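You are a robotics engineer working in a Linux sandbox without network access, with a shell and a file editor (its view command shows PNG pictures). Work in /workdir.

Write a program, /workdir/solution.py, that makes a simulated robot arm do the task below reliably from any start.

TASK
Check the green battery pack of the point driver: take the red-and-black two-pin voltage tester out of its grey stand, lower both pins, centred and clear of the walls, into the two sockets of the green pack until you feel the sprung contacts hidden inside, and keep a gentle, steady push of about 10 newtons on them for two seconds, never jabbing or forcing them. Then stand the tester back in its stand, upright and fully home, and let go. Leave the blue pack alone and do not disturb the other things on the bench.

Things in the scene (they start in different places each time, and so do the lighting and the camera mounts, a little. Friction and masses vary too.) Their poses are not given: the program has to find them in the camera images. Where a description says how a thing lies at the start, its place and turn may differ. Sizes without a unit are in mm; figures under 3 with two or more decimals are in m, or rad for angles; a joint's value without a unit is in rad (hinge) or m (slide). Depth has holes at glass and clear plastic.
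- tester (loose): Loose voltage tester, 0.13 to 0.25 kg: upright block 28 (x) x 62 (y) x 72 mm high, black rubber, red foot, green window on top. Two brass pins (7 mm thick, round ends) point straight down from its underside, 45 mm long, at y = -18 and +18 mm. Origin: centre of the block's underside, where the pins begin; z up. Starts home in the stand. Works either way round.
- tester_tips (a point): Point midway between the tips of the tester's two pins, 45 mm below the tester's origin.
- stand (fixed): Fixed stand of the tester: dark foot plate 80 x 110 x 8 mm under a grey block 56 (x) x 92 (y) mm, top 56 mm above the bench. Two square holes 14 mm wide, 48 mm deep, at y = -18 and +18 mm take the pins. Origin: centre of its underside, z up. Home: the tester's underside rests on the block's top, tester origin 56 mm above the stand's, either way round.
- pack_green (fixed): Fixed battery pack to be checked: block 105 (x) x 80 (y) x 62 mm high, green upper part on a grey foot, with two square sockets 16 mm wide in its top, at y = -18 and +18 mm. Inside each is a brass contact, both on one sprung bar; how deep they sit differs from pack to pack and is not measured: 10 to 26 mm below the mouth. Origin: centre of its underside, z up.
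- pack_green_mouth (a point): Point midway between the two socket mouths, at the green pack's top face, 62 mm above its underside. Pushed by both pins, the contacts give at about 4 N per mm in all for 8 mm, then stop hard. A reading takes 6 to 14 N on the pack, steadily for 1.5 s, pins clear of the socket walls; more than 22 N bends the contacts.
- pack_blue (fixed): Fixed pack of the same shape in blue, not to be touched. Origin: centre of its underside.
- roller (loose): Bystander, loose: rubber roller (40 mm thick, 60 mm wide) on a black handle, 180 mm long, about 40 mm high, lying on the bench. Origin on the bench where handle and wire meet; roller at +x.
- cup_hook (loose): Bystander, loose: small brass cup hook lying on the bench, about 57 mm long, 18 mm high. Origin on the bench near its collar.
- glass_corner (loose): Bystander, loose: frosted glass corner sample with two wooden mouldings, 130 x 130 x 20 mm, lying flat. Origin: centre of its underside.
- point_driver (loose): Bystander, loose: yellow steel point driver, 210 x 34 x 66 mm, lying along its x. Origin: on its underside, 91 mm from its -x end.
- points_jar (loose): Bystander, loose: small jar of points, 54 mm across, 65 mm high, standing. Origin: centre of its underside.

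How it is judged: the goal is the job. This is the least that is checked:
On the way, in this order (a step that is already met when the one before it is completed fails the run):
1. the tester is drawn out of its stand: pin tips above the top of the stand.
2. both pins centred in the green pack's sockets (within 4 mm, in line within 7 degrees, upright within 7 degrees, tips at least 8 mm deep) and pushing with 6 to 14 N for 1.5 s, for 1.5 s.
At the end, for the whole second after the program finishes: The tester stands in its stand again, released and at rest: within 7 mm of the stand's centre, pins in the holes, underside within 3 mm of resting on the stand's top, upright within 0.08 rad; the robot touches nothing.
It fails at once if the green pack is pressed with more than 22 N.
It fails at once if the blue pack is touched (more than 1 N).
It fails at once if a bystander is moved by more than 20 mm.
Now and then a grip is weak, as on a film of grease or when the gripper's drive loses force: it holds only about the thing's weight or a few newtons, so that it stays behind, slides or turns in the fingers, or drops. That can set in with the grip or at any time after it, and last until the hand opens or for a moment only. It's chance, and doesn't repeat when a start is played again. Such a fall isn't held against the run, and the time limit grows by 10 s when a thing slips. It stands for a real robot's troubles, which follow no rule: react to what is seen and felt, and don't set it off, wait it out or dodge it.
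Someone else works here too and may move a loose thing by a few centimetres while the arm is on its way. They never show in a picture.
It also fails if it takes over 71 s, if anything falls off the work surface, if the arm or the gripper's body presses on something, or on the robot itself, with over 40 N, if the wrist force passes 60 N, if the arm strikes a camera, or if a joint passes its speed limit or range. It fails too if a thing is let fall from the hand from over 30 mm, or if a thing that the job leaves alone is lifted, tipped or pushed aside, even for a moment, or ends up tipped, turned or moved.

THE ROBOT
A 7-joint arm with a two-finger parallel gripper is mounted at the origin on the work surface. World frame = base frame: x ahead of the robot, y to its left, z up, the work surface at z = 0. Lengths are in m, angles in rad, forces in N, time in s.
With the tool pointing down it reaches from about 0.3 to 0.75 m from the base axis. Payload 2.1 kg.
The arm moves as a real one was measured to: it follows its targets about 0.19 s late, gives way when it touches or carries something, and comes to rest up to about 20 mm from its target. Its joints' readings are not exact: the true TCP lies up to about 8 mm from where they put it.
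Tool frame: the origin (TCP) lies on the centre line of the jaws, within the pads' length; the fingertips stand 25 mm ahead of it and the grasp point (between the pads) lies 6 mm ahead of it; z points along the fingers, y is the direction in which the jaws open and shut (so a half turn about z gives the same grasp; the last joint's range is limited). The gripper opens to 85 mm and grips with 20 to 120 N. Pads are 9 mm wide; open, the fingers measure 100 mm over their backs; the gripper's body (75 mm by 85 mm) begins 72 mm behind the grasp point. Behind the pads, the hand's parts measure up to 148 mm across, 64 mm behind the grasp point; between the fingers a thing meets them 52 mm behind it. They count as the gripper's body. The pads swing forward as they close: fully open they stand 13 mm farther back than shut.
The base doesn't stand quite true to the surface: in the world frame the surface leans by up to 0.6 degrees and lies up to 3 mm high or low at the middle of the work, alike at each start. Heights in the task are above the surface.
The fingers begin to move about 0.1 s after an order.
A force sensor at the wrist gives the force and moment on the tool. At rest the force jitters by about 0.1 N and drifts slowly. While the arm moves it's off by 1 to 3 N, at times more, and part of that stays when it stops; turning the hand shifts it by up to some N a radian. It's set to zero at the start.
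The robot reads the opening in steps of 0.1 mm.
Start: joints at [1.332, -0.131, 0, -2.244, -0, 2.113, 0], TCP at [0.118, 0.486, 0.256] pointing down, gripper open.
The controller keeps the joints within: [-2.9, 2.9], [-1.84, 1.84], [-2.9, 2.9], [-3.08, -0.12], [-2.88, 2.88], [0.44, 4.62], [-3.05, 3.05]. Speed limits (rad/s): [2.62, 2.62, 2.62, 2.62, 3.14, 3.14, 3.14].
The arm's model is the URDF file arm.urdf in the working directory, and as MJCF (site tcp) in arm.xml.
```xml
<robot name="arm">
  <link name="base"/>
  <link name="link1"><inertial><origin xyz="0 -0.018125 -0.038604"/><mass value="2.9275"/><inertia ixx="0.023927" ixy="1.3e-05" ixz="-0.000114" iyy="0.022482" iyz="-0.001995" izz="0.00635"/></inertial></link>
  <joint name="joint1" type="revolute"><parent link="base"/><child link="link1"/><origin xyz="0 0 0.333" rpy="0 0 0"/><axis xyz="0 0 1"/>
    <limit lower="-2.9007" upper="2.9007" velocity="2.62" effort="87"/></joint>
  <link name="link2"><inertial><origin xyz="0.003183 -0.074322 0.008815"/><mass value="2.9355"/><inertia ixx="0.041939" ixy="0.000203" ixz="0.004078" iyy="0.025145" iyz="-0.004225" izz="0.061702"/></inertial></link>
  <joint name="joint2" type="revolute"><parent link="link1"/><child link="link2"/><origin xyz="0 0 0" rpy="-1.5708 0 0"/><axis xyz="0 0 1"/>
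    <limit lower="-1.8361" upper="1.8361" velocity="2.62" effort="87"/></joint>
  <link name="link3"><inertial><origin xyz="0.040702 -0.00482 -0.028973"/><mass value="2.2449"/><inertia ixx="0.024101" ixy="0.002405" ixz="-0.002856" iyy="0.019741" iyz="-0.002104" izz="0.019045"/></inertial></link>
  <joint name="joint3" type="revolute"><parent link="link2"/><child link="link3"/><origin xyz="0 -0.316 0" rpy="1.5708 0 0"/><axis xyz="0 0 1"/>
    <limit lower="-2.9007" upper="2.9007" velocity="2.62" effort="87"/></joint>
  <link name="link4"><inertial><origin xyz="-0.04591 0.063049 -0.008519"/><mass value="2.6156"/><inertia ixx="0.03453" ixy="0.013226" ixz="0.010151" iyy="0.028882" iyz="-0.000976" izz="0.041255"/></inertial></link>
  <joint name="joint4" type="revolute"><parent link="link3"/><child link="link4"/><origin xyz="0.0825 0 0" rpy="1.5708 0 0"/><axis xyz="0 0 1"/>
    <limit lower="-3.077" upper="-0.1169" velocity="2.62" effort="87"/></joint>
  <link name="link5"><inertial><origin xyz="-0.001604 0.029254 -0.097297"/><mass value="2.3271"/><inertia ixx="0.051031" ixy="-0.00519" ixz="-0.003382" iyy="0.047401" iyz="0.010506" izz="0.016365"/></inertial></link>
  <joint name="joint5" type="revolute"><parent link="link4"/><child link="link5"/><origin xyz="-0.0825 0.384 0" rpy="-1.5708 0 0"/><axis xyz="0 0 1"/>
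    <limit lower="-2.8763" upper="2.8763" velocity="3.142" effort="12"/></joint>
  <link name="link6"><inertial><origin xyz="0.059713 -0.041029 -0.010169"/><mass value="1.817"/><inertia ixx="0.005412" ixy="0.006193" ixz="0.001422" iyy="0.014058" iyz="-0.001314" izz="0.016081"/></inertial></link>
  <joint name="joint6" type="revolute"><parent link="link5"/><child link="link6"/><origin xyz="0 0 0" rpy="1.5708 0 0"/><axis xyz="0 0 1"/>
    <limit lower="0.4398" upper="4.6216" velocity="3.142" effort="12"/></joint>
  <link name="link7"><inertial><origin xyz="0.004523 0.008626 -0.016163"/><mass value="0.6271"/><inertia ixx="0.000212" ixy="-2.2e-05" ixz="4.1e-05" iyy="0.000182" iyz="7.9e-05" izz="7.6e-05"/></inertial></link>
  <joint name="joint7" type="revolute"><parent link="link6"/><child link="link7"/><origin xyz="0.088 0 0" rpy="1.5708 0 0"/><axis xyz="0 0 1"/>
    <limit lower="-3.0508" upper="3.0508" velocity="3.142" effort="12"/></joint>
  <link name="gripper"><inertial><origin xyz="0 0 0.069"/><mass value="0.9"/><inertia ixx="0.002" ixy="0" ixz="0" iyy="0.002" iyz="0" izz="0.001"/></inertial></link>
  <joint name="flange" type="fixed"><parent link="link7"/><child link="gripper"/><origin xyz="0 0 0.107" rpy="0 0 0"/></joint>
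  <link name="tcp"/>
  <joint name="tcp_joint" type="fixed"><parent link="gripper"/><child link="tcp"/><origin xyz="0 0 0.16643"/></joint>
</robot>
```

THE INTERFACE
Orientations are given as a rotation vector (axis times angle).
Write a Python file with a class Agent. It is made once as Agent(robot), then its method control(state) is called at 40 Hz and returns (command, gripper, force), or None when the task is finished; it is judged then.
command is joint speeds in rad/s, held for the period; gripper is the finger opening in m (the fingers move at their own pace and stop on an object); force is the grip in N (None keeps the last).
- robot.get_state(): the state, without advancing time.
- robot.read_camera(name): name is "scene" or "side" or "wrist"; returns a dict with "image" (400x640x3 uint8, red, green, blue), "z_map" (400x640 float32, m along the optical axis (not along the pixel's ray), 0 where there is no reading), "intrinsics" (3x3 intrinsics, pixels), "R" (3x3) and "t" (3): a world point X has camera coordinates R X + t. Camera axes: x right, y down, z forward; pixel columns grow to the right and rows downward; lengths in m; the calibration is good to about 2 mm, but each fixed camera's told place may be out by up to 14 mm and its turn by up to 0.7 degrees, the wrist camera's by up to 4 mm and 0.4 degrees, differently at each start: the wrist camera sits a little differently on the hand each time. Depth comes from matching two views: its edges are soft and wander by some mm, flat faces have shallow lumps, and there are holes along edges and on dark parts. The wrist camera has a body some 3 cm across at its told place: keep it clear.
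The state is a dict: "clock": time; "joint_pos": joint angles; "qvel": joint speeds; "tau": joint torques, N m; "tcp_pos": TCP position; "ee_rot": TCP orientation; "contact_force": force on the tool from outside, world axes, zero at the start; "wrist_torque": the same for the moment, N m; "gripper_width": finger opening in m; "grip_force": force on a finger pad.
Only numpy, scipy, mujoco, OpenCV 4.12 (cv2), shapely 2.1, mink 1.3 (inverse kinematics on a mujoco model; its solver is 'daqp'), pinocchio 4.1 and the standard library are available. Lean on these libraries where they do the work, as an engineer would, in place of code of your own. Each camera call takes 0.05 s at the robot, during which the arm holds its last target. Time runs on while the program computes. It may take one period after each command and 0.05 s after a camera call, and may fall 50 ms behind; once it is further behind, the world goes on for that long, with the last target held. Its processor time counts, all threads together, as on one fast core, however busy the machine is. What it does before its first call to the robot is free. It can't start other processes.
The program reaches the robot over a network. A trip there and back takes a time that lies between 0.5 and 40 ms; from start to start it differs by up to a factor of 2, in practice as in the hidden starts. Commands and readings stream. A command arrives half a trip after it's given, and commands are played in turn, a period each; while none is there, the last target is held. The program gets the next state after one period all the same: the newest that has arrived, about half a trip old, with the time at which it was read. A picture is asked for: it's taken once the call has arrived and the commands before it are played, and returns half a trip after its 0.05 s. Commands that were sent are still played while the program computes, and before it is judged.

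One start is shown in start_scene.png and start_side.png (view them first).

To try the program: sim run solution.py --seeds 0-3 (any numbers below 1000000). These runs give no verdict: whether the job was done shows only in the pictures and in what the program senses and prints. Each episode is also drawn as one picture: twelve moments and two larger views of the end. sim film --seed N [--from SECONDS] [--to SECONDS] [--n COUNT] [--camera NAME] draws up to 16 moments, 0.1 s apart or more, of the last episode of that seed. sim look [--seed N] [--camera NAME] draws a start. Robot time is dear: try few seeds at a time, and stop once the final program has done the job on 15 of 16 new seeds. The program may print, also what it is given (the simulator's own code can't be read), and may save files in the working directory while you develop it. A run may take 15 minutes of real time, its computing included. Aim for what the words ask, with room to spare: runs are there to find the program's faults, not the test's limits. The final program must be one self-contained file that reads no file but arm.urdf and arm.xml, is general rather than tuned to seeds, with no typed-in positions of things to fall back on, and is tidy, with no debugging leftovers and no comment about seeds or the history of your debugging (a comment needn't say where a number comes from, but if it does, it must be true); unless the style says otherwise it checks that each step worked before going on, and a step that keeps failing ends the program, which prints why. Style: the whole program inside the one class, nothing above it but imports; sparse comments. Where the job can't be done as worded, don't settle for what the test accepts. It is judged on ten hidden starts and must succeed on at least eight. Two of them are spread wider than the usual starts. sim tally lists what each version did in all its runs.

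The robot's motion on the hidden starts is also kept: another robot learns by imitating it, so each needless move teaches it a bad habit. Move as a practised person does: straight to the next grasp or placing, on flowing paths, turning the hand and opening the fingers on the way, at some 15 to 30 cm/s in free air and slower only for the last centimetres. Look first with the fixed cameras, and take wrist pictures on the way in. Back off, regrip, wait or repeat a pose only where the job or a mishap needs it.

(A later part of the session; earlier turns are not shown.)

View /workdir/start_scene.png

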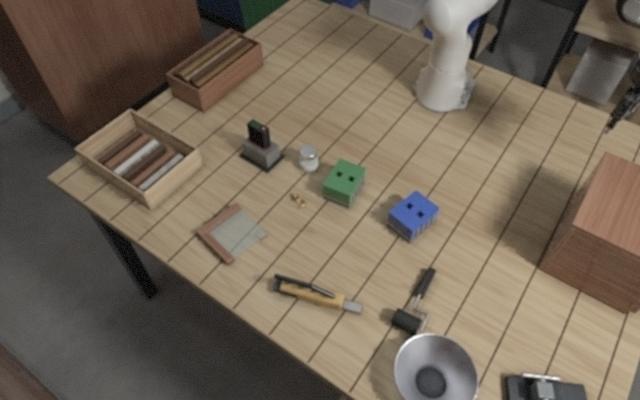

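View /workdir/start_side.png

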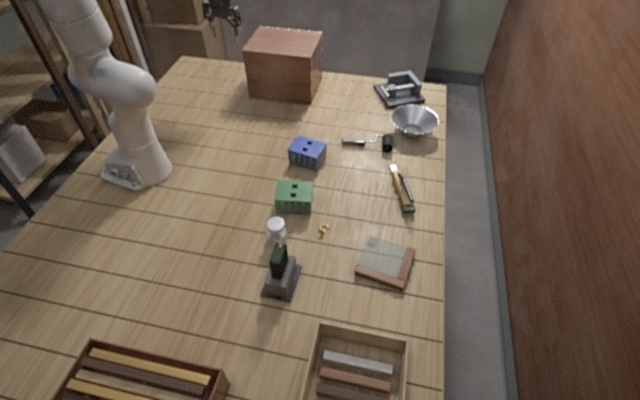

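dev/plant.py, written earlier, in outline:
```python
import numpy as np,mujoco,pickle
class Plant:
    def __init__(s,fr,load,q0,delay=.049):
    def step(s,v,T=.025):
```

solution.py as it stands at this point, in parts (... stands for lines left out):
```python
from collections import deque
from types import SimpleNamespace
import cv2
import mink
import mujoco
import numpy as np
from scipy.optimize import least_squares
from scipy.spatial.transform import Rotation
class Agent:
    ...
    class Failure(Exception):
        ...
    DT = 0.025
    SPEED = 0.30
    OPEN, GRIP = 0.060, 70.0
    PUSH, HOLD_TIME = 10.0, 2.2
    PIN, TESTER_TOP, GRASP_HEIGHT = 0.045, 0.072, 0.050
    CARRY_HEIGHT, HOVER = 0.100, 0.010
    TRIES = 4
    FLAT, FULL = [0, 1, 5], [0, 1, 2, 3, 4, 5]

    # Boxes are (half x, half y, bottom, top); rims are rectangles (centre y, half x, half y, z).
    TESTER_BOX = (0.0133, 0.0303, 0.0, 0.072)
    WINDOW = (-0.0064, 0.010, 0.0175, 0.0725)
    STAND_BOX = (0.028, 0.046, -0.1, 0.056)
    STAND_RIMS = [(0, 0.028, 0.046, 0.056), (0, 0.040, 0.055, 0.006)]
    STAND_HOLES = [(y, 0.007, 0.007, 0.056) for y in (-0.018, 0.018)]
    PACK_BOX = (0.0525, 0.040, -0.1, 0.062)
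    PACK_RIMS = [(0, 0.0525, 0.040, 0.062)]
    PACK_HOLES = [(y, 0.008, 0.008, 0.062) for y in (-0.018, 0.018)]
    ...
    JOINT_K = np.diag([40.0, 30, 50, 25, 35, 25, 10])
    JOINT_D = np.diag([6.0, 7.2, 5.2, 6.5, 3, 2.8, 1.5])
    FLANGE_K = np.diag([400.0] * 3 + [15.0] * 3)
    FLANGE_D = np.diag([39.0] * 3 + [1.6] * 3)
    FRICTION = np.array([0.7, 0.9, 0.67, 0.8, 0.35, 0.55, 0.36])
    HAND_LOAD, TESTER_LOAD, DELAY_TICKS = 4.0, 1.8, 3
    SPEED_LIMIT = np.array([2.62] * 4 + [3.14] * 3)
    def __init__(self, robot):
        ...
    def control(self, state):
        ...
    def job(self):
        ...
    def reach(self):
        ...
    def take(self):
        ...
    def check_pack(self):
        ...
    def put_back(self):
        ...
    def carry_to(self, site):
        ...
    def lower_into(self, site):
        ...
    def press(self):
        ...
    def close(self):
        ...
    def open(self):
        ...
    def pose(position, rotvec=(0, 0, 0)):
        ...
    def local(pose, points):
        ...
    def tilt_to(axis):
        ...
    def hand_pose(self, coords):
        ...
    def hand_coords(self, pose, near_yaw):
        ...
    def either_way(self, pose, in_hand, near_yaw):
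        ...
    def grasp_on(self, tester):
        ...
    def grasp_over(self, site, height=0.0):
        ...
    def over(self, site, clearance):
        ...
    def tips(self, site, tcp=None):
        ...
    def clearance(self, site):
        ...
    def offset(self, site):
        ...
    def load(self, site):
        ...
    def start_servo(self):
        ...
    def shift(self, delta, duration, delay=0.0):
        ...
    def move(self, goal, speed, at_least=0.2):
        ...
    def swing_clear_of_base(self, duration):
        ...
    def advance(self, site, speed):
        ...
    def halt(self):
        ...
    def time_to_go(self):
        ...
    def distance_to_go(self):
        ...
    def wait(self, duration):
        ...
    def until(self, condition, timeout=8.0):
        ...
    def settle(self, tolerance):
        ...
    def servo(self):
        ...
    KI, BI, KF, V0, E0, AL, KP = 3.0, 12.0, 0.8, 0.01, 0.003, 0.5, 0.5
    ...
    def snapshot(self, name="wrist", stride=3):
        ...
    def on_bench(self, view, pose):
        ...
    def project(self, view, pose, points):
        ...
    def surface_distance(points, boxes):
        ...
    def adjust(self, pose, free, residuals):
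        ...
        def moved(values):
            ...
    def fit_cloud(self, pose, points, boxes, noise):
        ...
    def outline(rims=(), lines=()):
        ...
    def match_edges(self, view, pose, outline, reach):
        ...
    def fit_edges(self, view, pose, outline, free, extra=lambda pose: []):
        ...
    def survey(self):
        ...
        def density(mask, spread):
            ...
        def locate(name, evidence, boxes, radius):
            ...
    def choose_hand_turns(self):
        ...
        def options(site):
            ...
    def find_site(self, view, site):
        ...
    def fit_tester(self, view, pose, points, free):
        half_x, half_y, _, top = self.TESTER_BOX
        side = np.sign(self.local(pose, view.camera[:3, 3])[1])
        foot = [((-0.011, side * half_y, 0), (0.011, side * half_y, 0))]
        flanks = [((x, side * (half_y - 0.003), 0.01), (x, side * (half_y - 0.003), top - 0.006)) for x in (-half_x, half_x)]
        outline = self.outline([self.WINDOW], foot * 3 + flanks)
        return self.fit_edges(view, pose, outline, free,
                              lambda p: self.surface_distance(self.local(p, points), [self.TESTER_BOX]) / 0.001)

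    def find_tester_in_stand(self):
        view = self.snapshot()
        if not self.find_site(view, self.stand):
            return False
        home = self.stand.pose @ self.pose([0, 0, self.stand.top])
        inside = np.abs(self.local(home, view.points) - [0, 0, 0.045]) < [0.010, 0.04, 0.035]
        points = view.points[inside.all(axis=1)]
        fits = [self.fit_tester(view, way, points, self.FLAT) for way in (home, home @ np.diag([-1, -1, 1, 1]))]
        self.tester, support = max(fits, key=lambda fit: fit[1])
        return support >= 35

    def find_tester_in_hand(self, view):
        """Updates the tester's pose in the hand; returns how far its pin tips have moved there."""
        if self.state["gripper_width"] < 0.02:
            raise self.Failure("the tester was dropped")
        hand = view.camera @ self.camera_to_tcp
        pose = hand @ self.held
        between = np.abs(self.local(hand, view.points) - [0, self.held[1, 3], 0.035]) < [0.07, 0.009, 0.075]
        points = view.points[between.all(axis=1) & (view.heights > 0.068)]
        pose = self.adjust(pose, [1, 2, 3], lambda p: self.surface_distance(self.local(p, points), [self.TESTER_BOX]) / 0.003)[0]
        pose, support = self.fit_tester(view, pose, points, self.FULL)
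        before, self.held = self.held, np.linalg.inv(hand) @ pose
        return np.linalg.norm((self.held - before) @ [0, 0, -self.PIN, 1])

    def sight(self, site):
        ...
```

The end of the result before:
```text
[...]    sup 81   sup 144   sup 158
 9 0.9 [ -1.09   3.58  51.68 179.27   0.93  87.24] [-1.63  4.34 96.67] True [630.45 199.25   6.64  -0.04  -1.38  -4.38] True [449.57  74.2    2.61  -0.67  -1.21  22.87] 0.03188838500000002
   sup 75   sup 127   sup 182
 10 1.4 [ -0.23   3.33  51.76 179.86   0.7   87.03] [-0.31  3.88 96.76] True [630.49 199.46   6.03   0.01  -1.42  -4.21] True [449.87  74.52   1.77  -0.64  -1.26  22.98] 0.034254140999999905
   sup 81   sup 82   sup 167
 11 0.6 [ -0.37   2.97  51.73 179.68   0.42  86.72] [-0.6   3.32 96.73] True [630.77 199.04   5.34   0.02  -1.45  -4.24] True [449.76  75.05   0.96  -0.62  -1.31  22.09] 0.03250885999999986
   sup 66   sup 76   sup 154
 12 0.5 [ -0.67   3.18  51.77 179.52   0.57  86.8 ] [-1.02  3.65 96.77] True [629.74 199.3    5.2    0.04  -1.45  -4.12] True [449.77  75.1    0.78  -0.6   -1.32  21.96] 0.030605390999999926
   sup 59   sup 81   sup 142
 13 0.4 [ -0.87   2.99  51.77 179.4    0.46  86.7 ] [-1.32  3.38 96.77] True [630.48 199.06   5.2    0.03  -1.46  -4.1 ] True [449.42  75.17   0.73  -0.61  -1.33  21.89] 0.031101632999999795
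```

```bash
cd /workdir; cat > dev/ov.py <<'E'
import sys,pickle,glob,time,numpy as np,cv2
sys.path.insert(0,'.'); from solution import Agent
from scipy.spatial.transform import Rotation as Ro
np.set_printoptions(precision=2,suppress=True,linewidth=200)
class R:
    def read_camera(s,n): return s.d[n]
def show(T): return np.r_[T[:3,3]*1e3,Ro.from_matrix(T[:3,:3]).as_euler('xyz',True)]
r=R(); r.d=pickle.load(open(glob.glob('data/start_2*')[0],'rb')); a=Agent(r); a.control(r.d['st'])
log,pics=pickle.load(open('data/p1.pkl','rb'))
fe=a.fit_edges; rec=[]
def w(*k): o=fe(*k); rec.append((k,o)); return o
a.fit_edges=w; ims=[]
for i,p in enumerate(pics):
    r.d={'wrist':p}; a.state=p['st']; a.tcp=a.pose(p['st']['tcp_pos'],p['st']['ee_rot']); rec.clear()
    if i<7: a.find_tester_in_stand()
    else:
        if i==7: a.held=np.linalg.inv(a.tcp)@a.tester
        a.sight(a.stand if i<10 else a.pack)
    if i in(5,6,7,8,12,13):
        im=cv2.resize(p['image'][120:350,230:390,::-1],None,fx=4,fy=4,interpolation=cv2.INTER_CUBIC); im=(255*(im/255.)**.6).astype(np.uint8)
        for k,o in rec:
            if o[1]<45: continue
            px=a.project(k[0],o[0],k[2][0])[0]
            for u,v in (px-[230,120]+.5)*4-.5: cv2.circle(im,(round(u),round(v)),1,(0,0,255),-1)
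            if len(k)>4:
                if i<7: T,sup=a.fit_edges.__globals__['fe'](k[0],o[0],k[2],a.FULL,k[4]); print('6dof',show(np.linalg.inv(a.stand.pose)@T),sup)
                print(i,a.match_edges(k[0],o[0],k[2],2.5)(o[0]).round(0).astype(int))
                pts=k[4].__closure__[0].cell_contents; L=a.local(o[0],pts)*1e3
                print(len(L),[(z,round(float(np.median(L[abs(L[:,2]-z)<4,1])),1)) for z in range(8,68,8) if (abs(L[:,2]-z)<4).any()],[(y,round(float(np.median(L[(abs(L[:,1]-y)<3)&(L[:,2]>68),2])),1)) for y in (-25,15,21,27)])
        ims.append(im)
cv2.imwrite('pics/z.png',np.vstack([np.hstack(ims[:3]),np.hstack(ims[3:])]))
E
OMP_NUM_THREADS=1 OPENBLAS_NUM_THREADS=1 python dev/ov.py
```

View /workdir/pics/z.png

```text
6dof [-2.01  0.27 56.5   0.84  1.49 -0.43] 65
5 [ 0 -1 -1 -1 -1 -1 -2  0 -1 -1 -1 -1 -1 -2  0 -1 -1 -1 -1 -1 -2 -1  1  1  0  0  0 -1 -1 -1 -1 -1 -1 -1 -1  1 -2 -2 -2 -2 -3 -2 -4  0  1  1  0  0  0  0  0  0  0 -1  0  2  3  2  2  2  1  1  3  3  2  2
  2  1  1  0  1  1 -1  0]
187 [(16, -31.0), (24, -30.4), (32, -30.6), (40, -30.7), (48, -30.4), (56, -30.3), (64, -30.4)] [(-25, 72.3), (15, 72.8), (21, 72.8), (27, 72.2)]
6dof [ -2.     0.16  56.63  -0.42  -1.45 179.55] 54
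5 [ 1  0  0  0  0  0  1  0  0  0  0  0  1  0  0  0  0  0  0 -1  0  0  0 -1  0  0  2 -1  1  1  0  0  1  1  2  1  2  1  1  0  1 -2  0  0  3  0 -1  0  5  0  0  1  1  1  0 -1 -1 -1]
187 [(16, 31.3), (24, 30.7), (32, 31.0), (40, 31.0), (48, 30.7), (56, 30.6), (64, 30.7)] [(-25, 72.6), (15, nan), (21, nan), (27, 72.2)]
6dof [-0.77  0.34 56.41  0.74  0.69 -1.09] 90
6 [-2 -3 -3 -3 -3 -3 -3 -2 -3 -3 -3 -3 -3 -3 -2 -3 -3 -3 -3 -3 -3  2 -1  0  0  0  1  0  1  0  0 -1  0  1  0  0  0  0  0  1 -1 -1 -1 -1 -1 -1 -1 -1 -1 -1 -2 -2 -2 -1 -1 -1 -1  0  0  0  0 -2 -2 -2 -2  2
  2  1  1  0  0  0 -2  0 -1 -2 -3  1  2  2  1  1  0 -1  3  3  2  2  1  2  1  1  1  0  0  0]
354 [(8, -30.7), (16, -30.7), (24, -31.2), (32, -30.9), (40, -30.4), (48, -30.4), (56, -30.5), (64, -30.5)] [(-25, 72.4), (15, 72.3), (21, 72.8), (27, 72.3)]
6dof [ -1.05   0.3   56.5   -0.62  -0.58 179.69] 75
6 [ 2  2  2  2  2  2  2  2  2  2  2  2  2  2  2  2  2  2  2  2  2  0  0 -1 -1 -1  0 -1  0 -1  0  0  0  0  0  2  2 -1  0  0  0  0  0  2  0  0 -1  0  1  0  0  0  0  0  1  3  2  3  3  2  3  2 -2  0  2 -2
  2  2  2  0  1 -2  2  2  3  2  0  1  0 -1 -2 -2 -2 -1]
354 [(8, 31.0), (16, 31.0), (24, 31.5), (32, 31.1), (40, 30.7), (48, 30.7), (56, 30.7), (64, 30.7)] [(-25, 72.7), (15, nan), (21, nan), (27, 72.2)]
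7 [ 0  0 -1  0 -1 -1  0  0 -1  0 -1 -1  0  0 -1  0 -1 -1  2  1  0  1  1  0  0  1  1  1 -1  0 -2  0  0 -1  0 -1 -1 -1 -1  0 -1  0 -1 -1 -1 -1 -1 -2 -2 -2 -1 -1 -1 -1 -2 -1 -2 -1  1  2  1  0  1 -1 -2 -2
  0 -3 -3 -3 -1  0  0 -1 -1  0 -2  2  3  2  2  2  2  3  2  2  3  2  2]
312 [(16, -31.7), (24, -31.6), (32, -31.0), (40, -30.5), (48, -30.4), (56, -30.5), (64, -30.3)] [(-25, 72.2), (15, 71.9), (21, 72.3), (27, 71.4)]
8 [-4  3  2  2 -3 -3 -3 -4  3  2  2 -3 -3 -3 -4  3  2  2 -3 -3 -3  1  1  1  1  1  1  1  1  1  0  0  0  0  0 -1 -1 -1 -1 -2  0  0  0 -1 -1 -1  0 -1 -1  0  0 -1  0  0 -1 -1 -1 -1  0 -1  0  0 -1  0 -2 -2
  0  1  1  1  0  0  0  0  0 -1 -1 -1  0  1  0  0  0  0  0  0  1  1  1  1  1  2  2  1  2  1  1]
332 [(8, -30.7), (16, -31.3), (24, -30.9), (32, -30.6), (40, -30.5), (48, -30.4), (56, -30.2), (64, -30.0)] [(-25, 71.9), (15, 72.2), (21, 72.3), (27, 71.9)]
12 [-3 -2  1 -2  0 -2 -2 -3 -2  1 -2  0 -2 -2 -3 -2  1 -2  0 -2 -2  1  1  1  1  0  0  0  0  0  0  0  0  0  0 -1  0  0  0 -1 -1 -1 -2 -2 -2 -2 -3 -2 -4 -3 -3 -3 -2 -1 -3 -2 -2 -3 -2 -3 -4  2  2  1  1  1
  0  1  0  0 -1 -1 -1  1  1  0 -1 -1 -1 -2  1  2  1  1  2  1  2  2  1  2  1  1]
338 [(8, -30.8), (16, -31.3), (24, -30.9), (32, -30.5), (40, -30.3), (48, -30.3), (56, -30.4), (64, -30.3)] [(-25, 72.2), (15, 72.0), (21, 72.3), (27, 71.8)]
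13 [-4 -3 -3  0  2  3 -3 -4 -3 -3  0  2  3 -3 -4 -3 -3  0  2  3 -3  2  2  1  2  1  1  1  1  1  1  0  1  0  0 -1 -1 -1 -1 -1  1  0 -1  0 -1 -1 -2 -1 -2 -2 -3 -2 -3 -3 -2 -2 -2 -1 -1 -1 -2 -3 -1 -3 -1  1
  0  1  1  0  1  1  0  0 -1 -1 -1  0  0  0  0  0  0 -1  1  3  2  2  2  2  2  2  2  2  1  1]
334 [(8, -30.8), (16, -31.1), (24, -30.9), (32, -30.6), (40, -30.3), (48, -30.4), (56, -30.3), (64, -30.0)] [(-25, 71.9), (15, 71.9), (21, 72.2), (27, 72.0)]
numpy/_core/fromnumeric.py:3860: RuntimeWarning: Mean of empty slice.
  return _methods._mean(a, axis=axis, dtype=dtype,
numpy/_core/_methods.py:144: RuntimeWarning: invalid value encountered in scalar divide
  ret = ret.dtype.type(ret / rcount)
```

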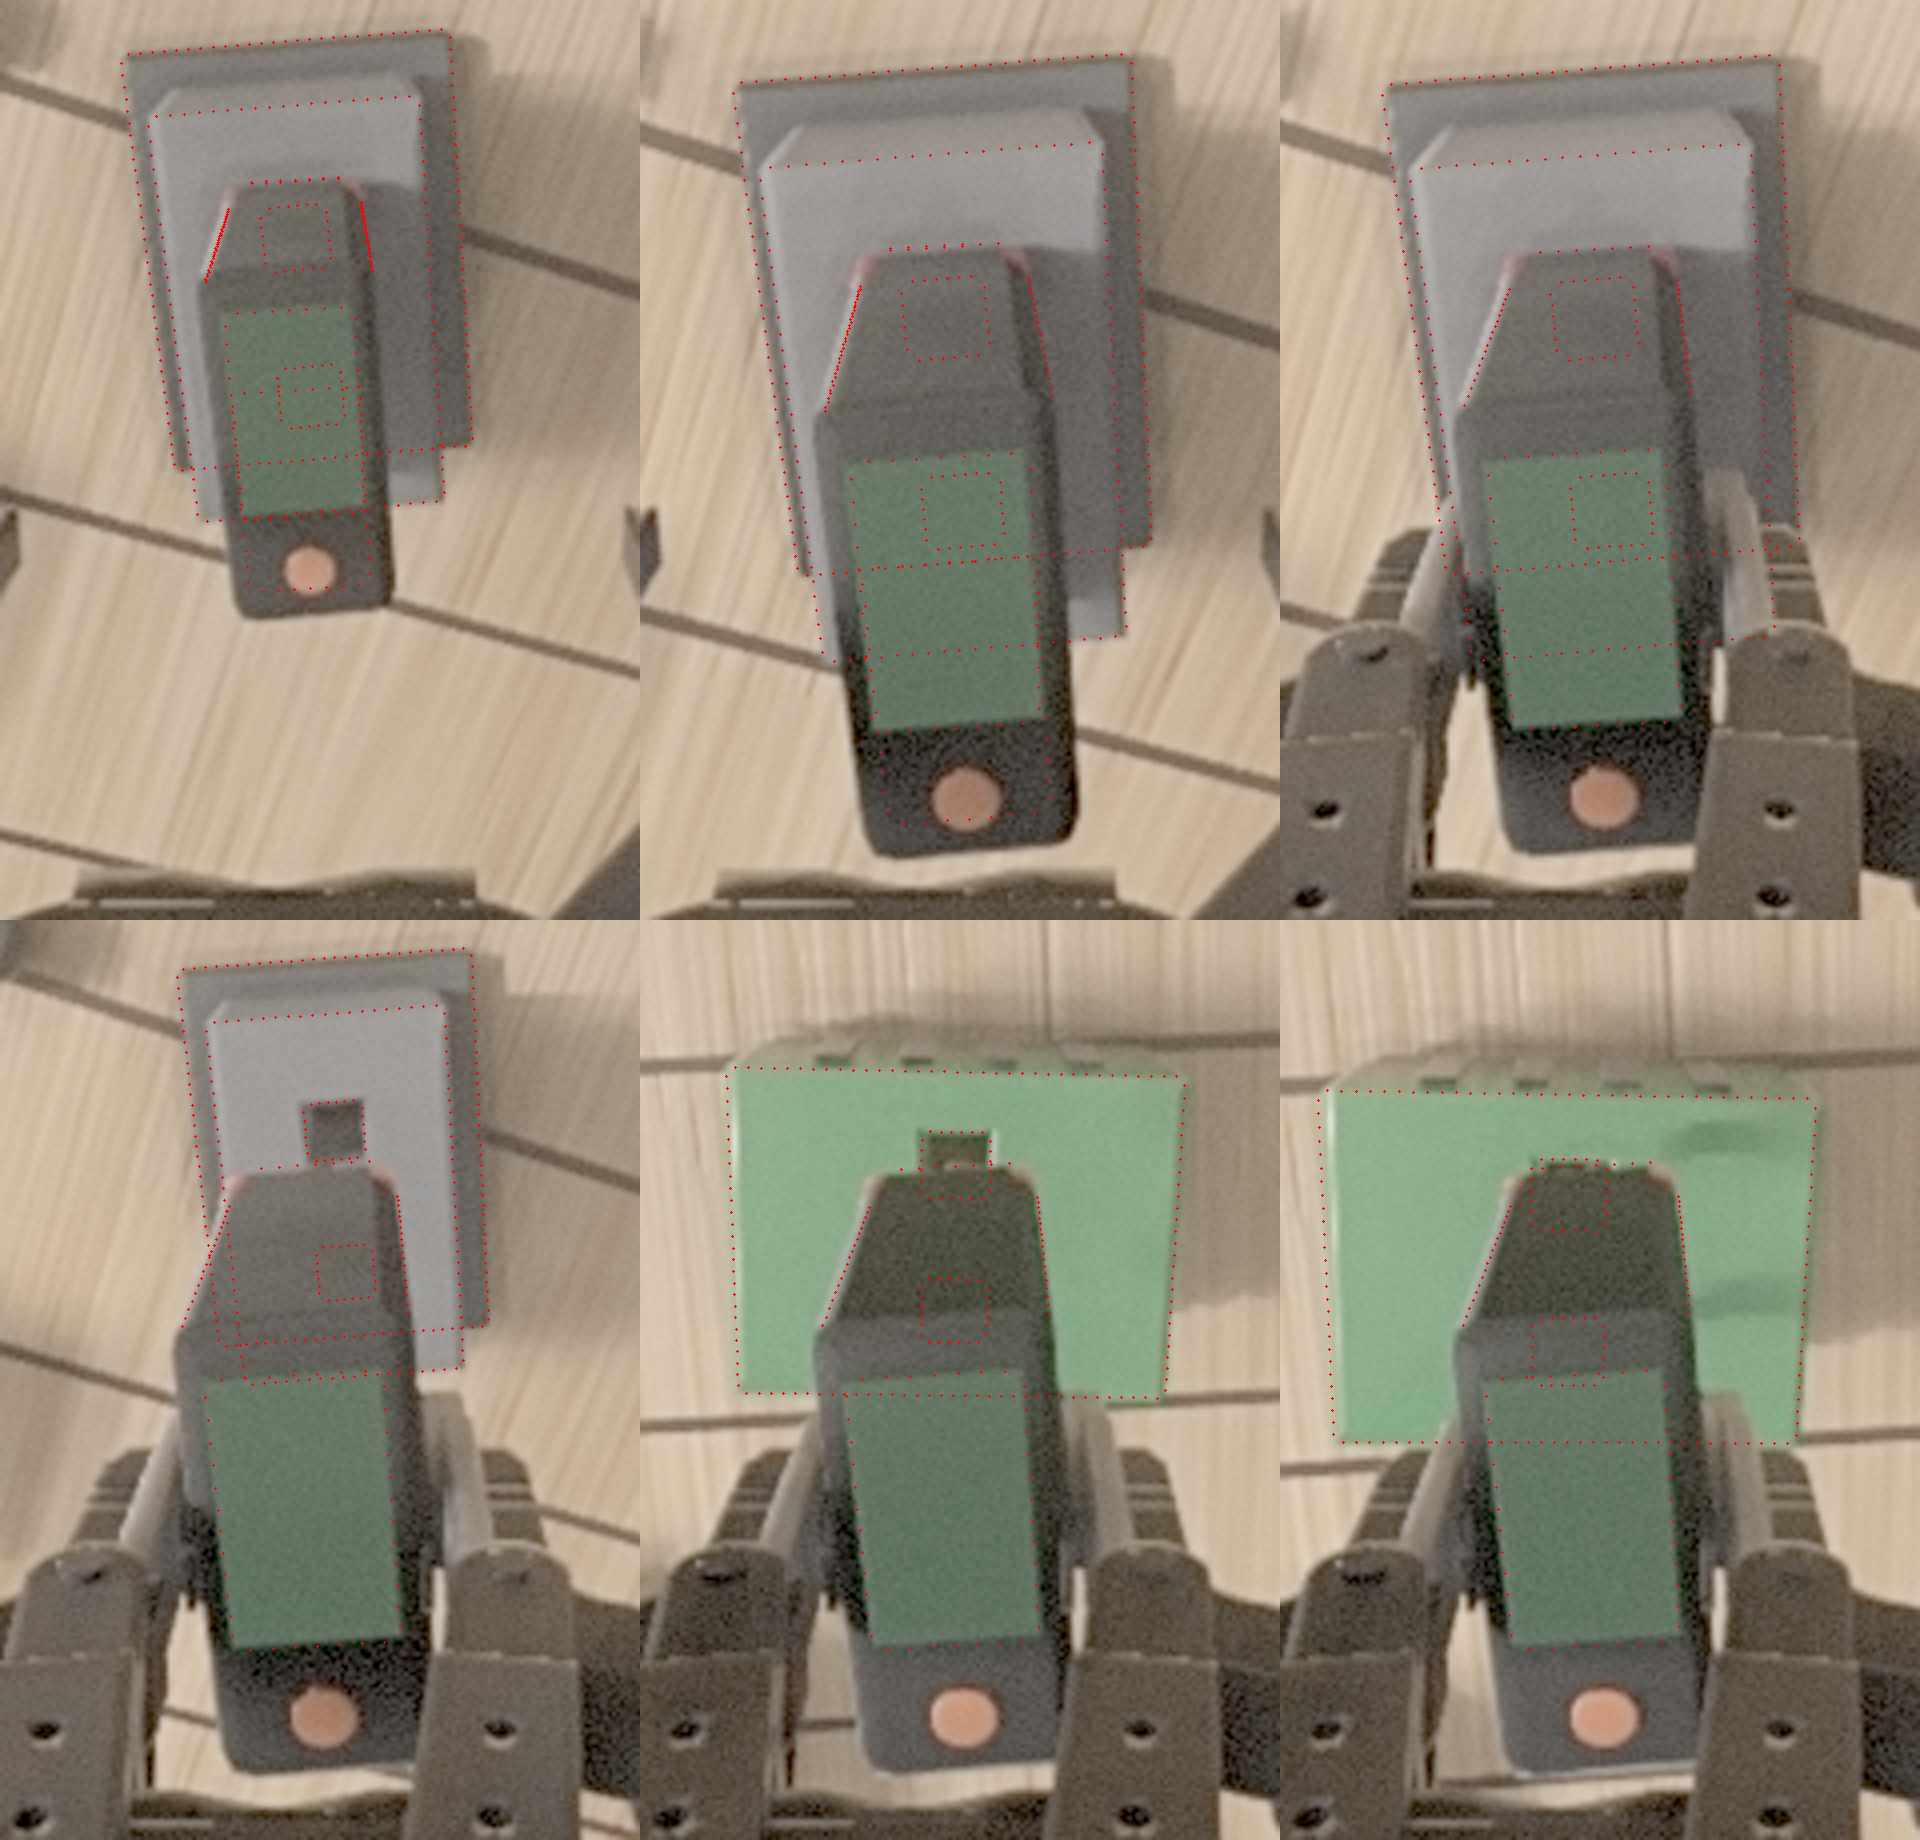

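```bash
cd /workdir; python - <<'E'
s=open('solution.py').read()
s=s.replace("TESTER_BOX = (0.0133, 0.0303, 0.0, 0.072)","TESTER_BOX = (0.0137, 0.0306, 0.0, 0.0722)").replace("(-0.0064, 0.010, 0.0175, 0.0725)","(-0.0066, 0.0102, 0.0175, 0.0725)")
a=s.index("        half_x, half_y, _, top = self.TESTER_BOX"); b=s.index("        return self.fit_edges(view, pose, outline, free,")
s=s[:a]+'''        half_x, half_y = self.TESTER_BOX[:2]
        near = half_y * np.sign(self.local(pose, view.camera[:3, 3])[1])
        foot = [((-0.012, near, 0), (0.012, near, 0))]
        flanks = [((x, 0.9 * near, 0.008), (x, 0.9 * near, 0.034)) for x in (-half_x, half_x)]
        outline = self.outline([self.WINDOW], foot + flanks)
'''+s[b:]
a=s.index("        fits = [self.fit_tester(view, way"); b=s.index("    def find_tester_in_hand")
s=s[:a]+'''        home = max(home, home @ np.diag([-1, -1, 1, 1]), key=lambda way: self.window_green(view, way))
        self.tester, support = self.fit_tester(view, home, points, self.FLAT)
        return support >= 25

    def window_green(self, view, pose):
        """How green the picture is where the tester's window would be; the window is off centre."""
        centre, half_x, half_y, z = self.WINDOW
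        spots = [(x * half_x, centre + y * half_y, z) for x in (-0.5, 0, 0.5) for y in np.linspace(-0.9, 0.9, 12)]
        pixels = self.project(view, pose, np.array(spots))[0].astype(np.float32)
        red, green, _ = cv2.remap(view.image, pixels[None], None, cv2.INTER_LINEAR).mean(axis=(0, 1))
        return (green - red) / (green + red + 1)

'''+s[b:]
open('solution.py','w').write(s)
E
OMP_NUM_THREADS=1 OPENBLAS_NUM_THREADS=1 python dev/tv.py | grep -v '^ *sup [0-9]*True'
cat > dev/ts.py <<'E'
import sys,numpy as np
sys.path[:0]=['.','dev']; from solution import Agent; from plant import Plant
from scipy.spatial.transform import Rotation as Ro
from types import SimpleNamespace as NS
np.set_printoptions(precision=2,suppress=True,linewidth=200)
class T(Agent):
    def sight(s,site): s.hold=True; return True
    def snapshot(s): s.hold=True
    def find_tester_in_hand(s,v): return 0
    def find_tester_in_stand(s): s.hold=True; return True
    def close(s):
        s.m['grasp']=s.distance_to_go()*1e3; yield from s.wait(.4); s.held=np.linalg.inv(s.tcp)@s.tester; s.P.load+=s.wt
    def job(s):
        s.start_servo(); s.m={}; s.tag=''
        s.stand=NS(name='s',top=.056,depth=.045,free_depth=.045,pose=s.pose(s.S[:2]+[0],[0,0,s.S[2]])); s.pack=NS(name='p',top=.062,depth=.03,free_depth=.01,pose=s.pose(s.Q[:2]+[0],[0,0,s.Q[2]])); s.choose_hand_turns(); s.tester=s.stand.pose@s.pose([0,0,.056])
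        yield from s.reach(); yield from s.take(); s.P.floor=.062-.018
        yield from s.check_pack(); s.P.floor=.011
        yield from s.carry_to(s.stand); yield from s.lower_into(s.stand)
def run(seed,verbose=False,**kw):
    rng=np.random.default_rng(seed); a=T(None); a.__dict__.update(kw)
    a.S=[rng.uniform(.42,.5),rng.uniform(-.42,.42),rng.uniform(-.6,.6)]; a.Q=[rng.uniform(.55,.65),rng.uniform(-.3,.3),rng.uniform(-.6,.6)]; a.wt=rng.uniform(1.3,2.5)
    a.P=P=Plant(np.array([.69,.95,.67,.76,.4,.6,.39])*rng.uniform(.75,1.3,7),4,[1.332,-0.131,0,-2.244,0,2.113,0],delay=rng.uniform(.045,.09)); P.step(np.zeros(7),.5); t=0; L=[]; off=[[],[]]
    while t<40:
        d=P.d; st=dict(clock=t,joint_pos=d.qpos.copy(),tcp_pos=d.site_xpos[0].copy(),ee_rot=Ro.from_matrix(d.site_xmat[0].reshape(3,3)).as_rotvec(),contact_force=np.array([0,0,P.F])+rng.normal(0,.1,3))
        a.hold=False; o=a.control(st)
        if o is None: break
        if a.hold: P.step(np.zeros(7),.065); t+=.065
        P.step(o[0]); t+=.025; L.append([t,P.F,*o[0]])
        if a.held is not None:
            for k,si in enumerate((a.stand,a.pack)):
                if a.offset(si)<.03 and a.clearance(si)<0.002: off[k].append(a.offset(si)*1e3)
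        if verbose and len(L)%4==0: print('%.2f'%t,a.ref[:3]*1e3,(st['tcp_pos']-a.ref[:3])*1e3,(a.planned[0]-st['joint_pos'])*1e3,'%.1f'%P.F,o[0])
    L=np.array(L)
    return [t,a.m['grasp'],max(off[0]),max(off[1]),L[:,1].max(),np.abs(np.diff(L[:,2:],axis=0)).mean()*100]
if __name__=='__main__':
    from multiprocessing import Pool
    def job(k): r=np.array([run(s,**k) for s in range(6)]); return k,r.mean(0),r.max(0)
    with Pool(4) as p:
        for o in p.imap(job,eval(sys.argv[1])): print(*o)
E
time OMP_NUM_THREADS=1 OPENBLAS_NUM_THREADS=1 python dev/ts.py "[{},dict(KP=0),dict(KP=1),dict(KI=1.5),dict(KI=5),dict(KF=.6),dict(KF=1.),dict(E0=.0015),dict(E0=.006),dict(V0=.004),dict(V0=.03),dict(AL=.3),dict(AL=1),dict(BI=3)]"
```

```text
[477.82 414.5    0.     0.     0.   -24.8 ] [641.48 -43.26   0.     0.     0.    10.35] 1.1379355773965585 1.751457693805539 0.27406706699999994
[443.18  72.92   0.     0.     0.    20.06] [625.26 197.48   0.     0.     0.    -0.28] 1.9208384494583162 1.565961031584231 0.2139010709999999
[ 427.01 -412.97    0.      0.      0.    -20.  ] [531.71 137.33   0.     0.     0.   -18.9 ] 1.2218162622145243 1.2409051748603528 0.20531044500000006
[477.61  -4.81   0.     0.     0.     8.12] [620.87 231.3    0.     0.     0.   -17.37] 1.7125831209830675 1.2675567956582685 0.21414035300000012
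0 False [443.18  72.92   0.     0.     0.    20.06]  0.005813448999999915
False [625.26 197.48   0.     0.     0.    -0.28]
1 False [443.18  72.92   0.     0.     0.    20.06]  0.005254066999999862
   sup 0False [625.26 197.48   0.     0.     0.    -0.28]
   sup 108   sup 312 True [449.53  74.77   3.09  -0.52  -1.24  23.04] [ 0.22 -1.78 56.    0.    0.    0.45] 0.035819980999999945
   sup 147   sup 373 True [450.02  73.73   2.58  -0.67  -1.18  22.96] [-0.41 -0.91 56.    0.    0.    0.86] 0.03306884200000004
   sup 160   sup 344 True [449.96  73.74   2.54  -0.67  -1.19  22.85] [-0.39 -0.7  56.   -0.    0.    0.36] 0.0317442750000001
   sup 167   sup 425 True [448.93  74.19   2.72  -0.64  -1.2   22.95] [-0.13 -0.42 56.    0.    0.    0.05] 0.03078397200000005
   sup 150   sup 536 True [448.15  74.42   2.88  -0.6   -1.21  22.94] [ 0.06 -0.32 56.    0.    0.    0.01] 0.032260271000000174
[ -0.42   4.05  52.32 179.12   2.34  85.97]
   sup 55   sup 67   sup 119
 7 1.6 [ -0.23   3.73  51.96 179.65   0.95  86.31] [-0.46  4.49 96.95] True [629.58 199.79   6.86  -0.    -1.35  -4.34] True [448.08  74.38   2.82  -0.62  -1.2   22.97] 0.04216500499999998
[-0.16 -0.12 56.44  0.53  1.39 -0.34]
   sup 52   sup 140   sup 157
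 8 1.1 [ -0.91   3.7   51.94 179.09   0.93  85.91] [-1.57  4.48 96.93] True [630.49 199.23   6.63  -0.04  -1.38  -4.36] True [449.52  74.05   2.62  -0.66  -1.21  22.89] 0.03727636499999987
   sup 51   sup 144   sup 161
 9 0.1 [ -0.87   3.69  51.9  179.21   0.94  86.05] [-1.44  4.47 96.89] True [630.45 199.25   6.64  -0.04  -1.38  -4.38] True [449.56  74.16   2.61  -0.67  -1.21  22.86] 0.03766370699999988
   sup 56   sup 127   sup 182
 10 0.8 [ -0.9    4.21  51.97 179.1    1.3   86.48] [-1.54  5.28 96.96] True [630.49 199.46   6.03   0.01  -1.42  -4.21] True [449.88  74.54   1.77  -0.64  -1.27  22.92] 0.036393873999999826
   sup 45   sup 82   sup 167
 11 1.4 [ -0.46   3.45  51.95 179.4    0.77  85.82] [-0.89  4.09 96.95] True [630.77 199.04   5.34   0.02  -1.45  -4.24] True [449.77  75.06   0.96  -0.62  -1.31  22.03] 0.037352294000000175
   sup 45   sup 76   sup 154
 12 0.5 [ -0.75   3.64  52.   179.22   0.87  86.05] [-1.31  4.37 96.99] True [629.74 199.3    5.2    0.04  -1.45  -4.12] True [449.71  75.09   0.78  -0.6   -1.32  22.03] 0.034245659000000206
   sup 51   sup 81   sup 143
 13 0.3 [ -0.97   3.62  52.01 179.08   0.85  86.07] [-1.64  4.33 97.  ] True [630.48 199.06   5.2    0.03  -1.46  -4.1 ] True [449.46  75.21   0.73  -0.61  -1.33  21.84] 0.036187407999999976
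Stopped: cannot line the pins up with the p
Stopped: cannot line the pins up with the p
Stopped: cannot line the pins up with the p
Stopped: cannot line the pins up with the p
Stopped: cannot line the pins up with the p
Stopped: cannot line the pins up with the p
{} [39.09  1.17  4.28  9.19 15.34  0.82] [40.02  1.5   6.81 10.27 15.82  0.97]
{'KP': 0} [40.02  0.9   4.8   8.02 15.89  0.66] [40.06  1.32  8.58  9.26 17.49  0.74]
{'KP': 1} [33.34  2.09  5.59  9.81 13.98  1.47] [40.02  5.2   7.72 13.33 14.42  1.99]
{'KI': 1.5} [19.02  0.73  2.86 10.84 14.81  1.1 ] [20.6   1.06  3.57 11.6  15.    1.18]
{'KI': 5} [40.01  1.36  6.9   6.59 15.4   0.89] [40.02  2.02  9.72  8.28 17.22  0.93]
{'KF': 0.6} [40.01  1.5   3.87  9.93 14.83  0.65] [40.02  2.82  4.91 11.43 15.56  0.72]
{'KF': 1.0} [37.04  1.19  4.29  8.57 15.19  1.04] [40.05  1.4   5.9  10.52 15.76  1.51]
{'E0': 0.0015} [37.09  1.14  4.76  8.23 15.28  1.  ] [40.02  1.49  6.9  10.33 15.83  1.42]
{'E0': 0.006} [40.01  1.18  3.45 10.97 14.7   0.7 ] [40.02  1.5   4.2  13.1  15.13  0.78]
{'V0': 0.004} [37.25  1.16  4.13  9.32 15.12  0.89] [40.02  1.45  6.85 11.81 15.6   1.27]
{'V0': 0.03} [40.02  1.09  4.05  9.34 14.76  0.78] [40.02  1.42  4.97 11.44 15.76  0.91]
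{'AL': 0.3} [40.01  1.37  4.58  9.85 15.2   0.59] [40.02  2.44  6.27 12.16 15.68  0.67]
{'AL': 1} [40.01  1.08  3.23  8.78 15.1   1.2 ] [40.02  1.43  3.78 10.24 15.35  1.36]
{'BI': 3} [21.75  1.17  8.3  10.79  9.38  1.29] [30.16  1.5  10.96 12.92  9.48  1.41]

real	0m41.470s
user	2m33.989s
sys	0m0.151s
```

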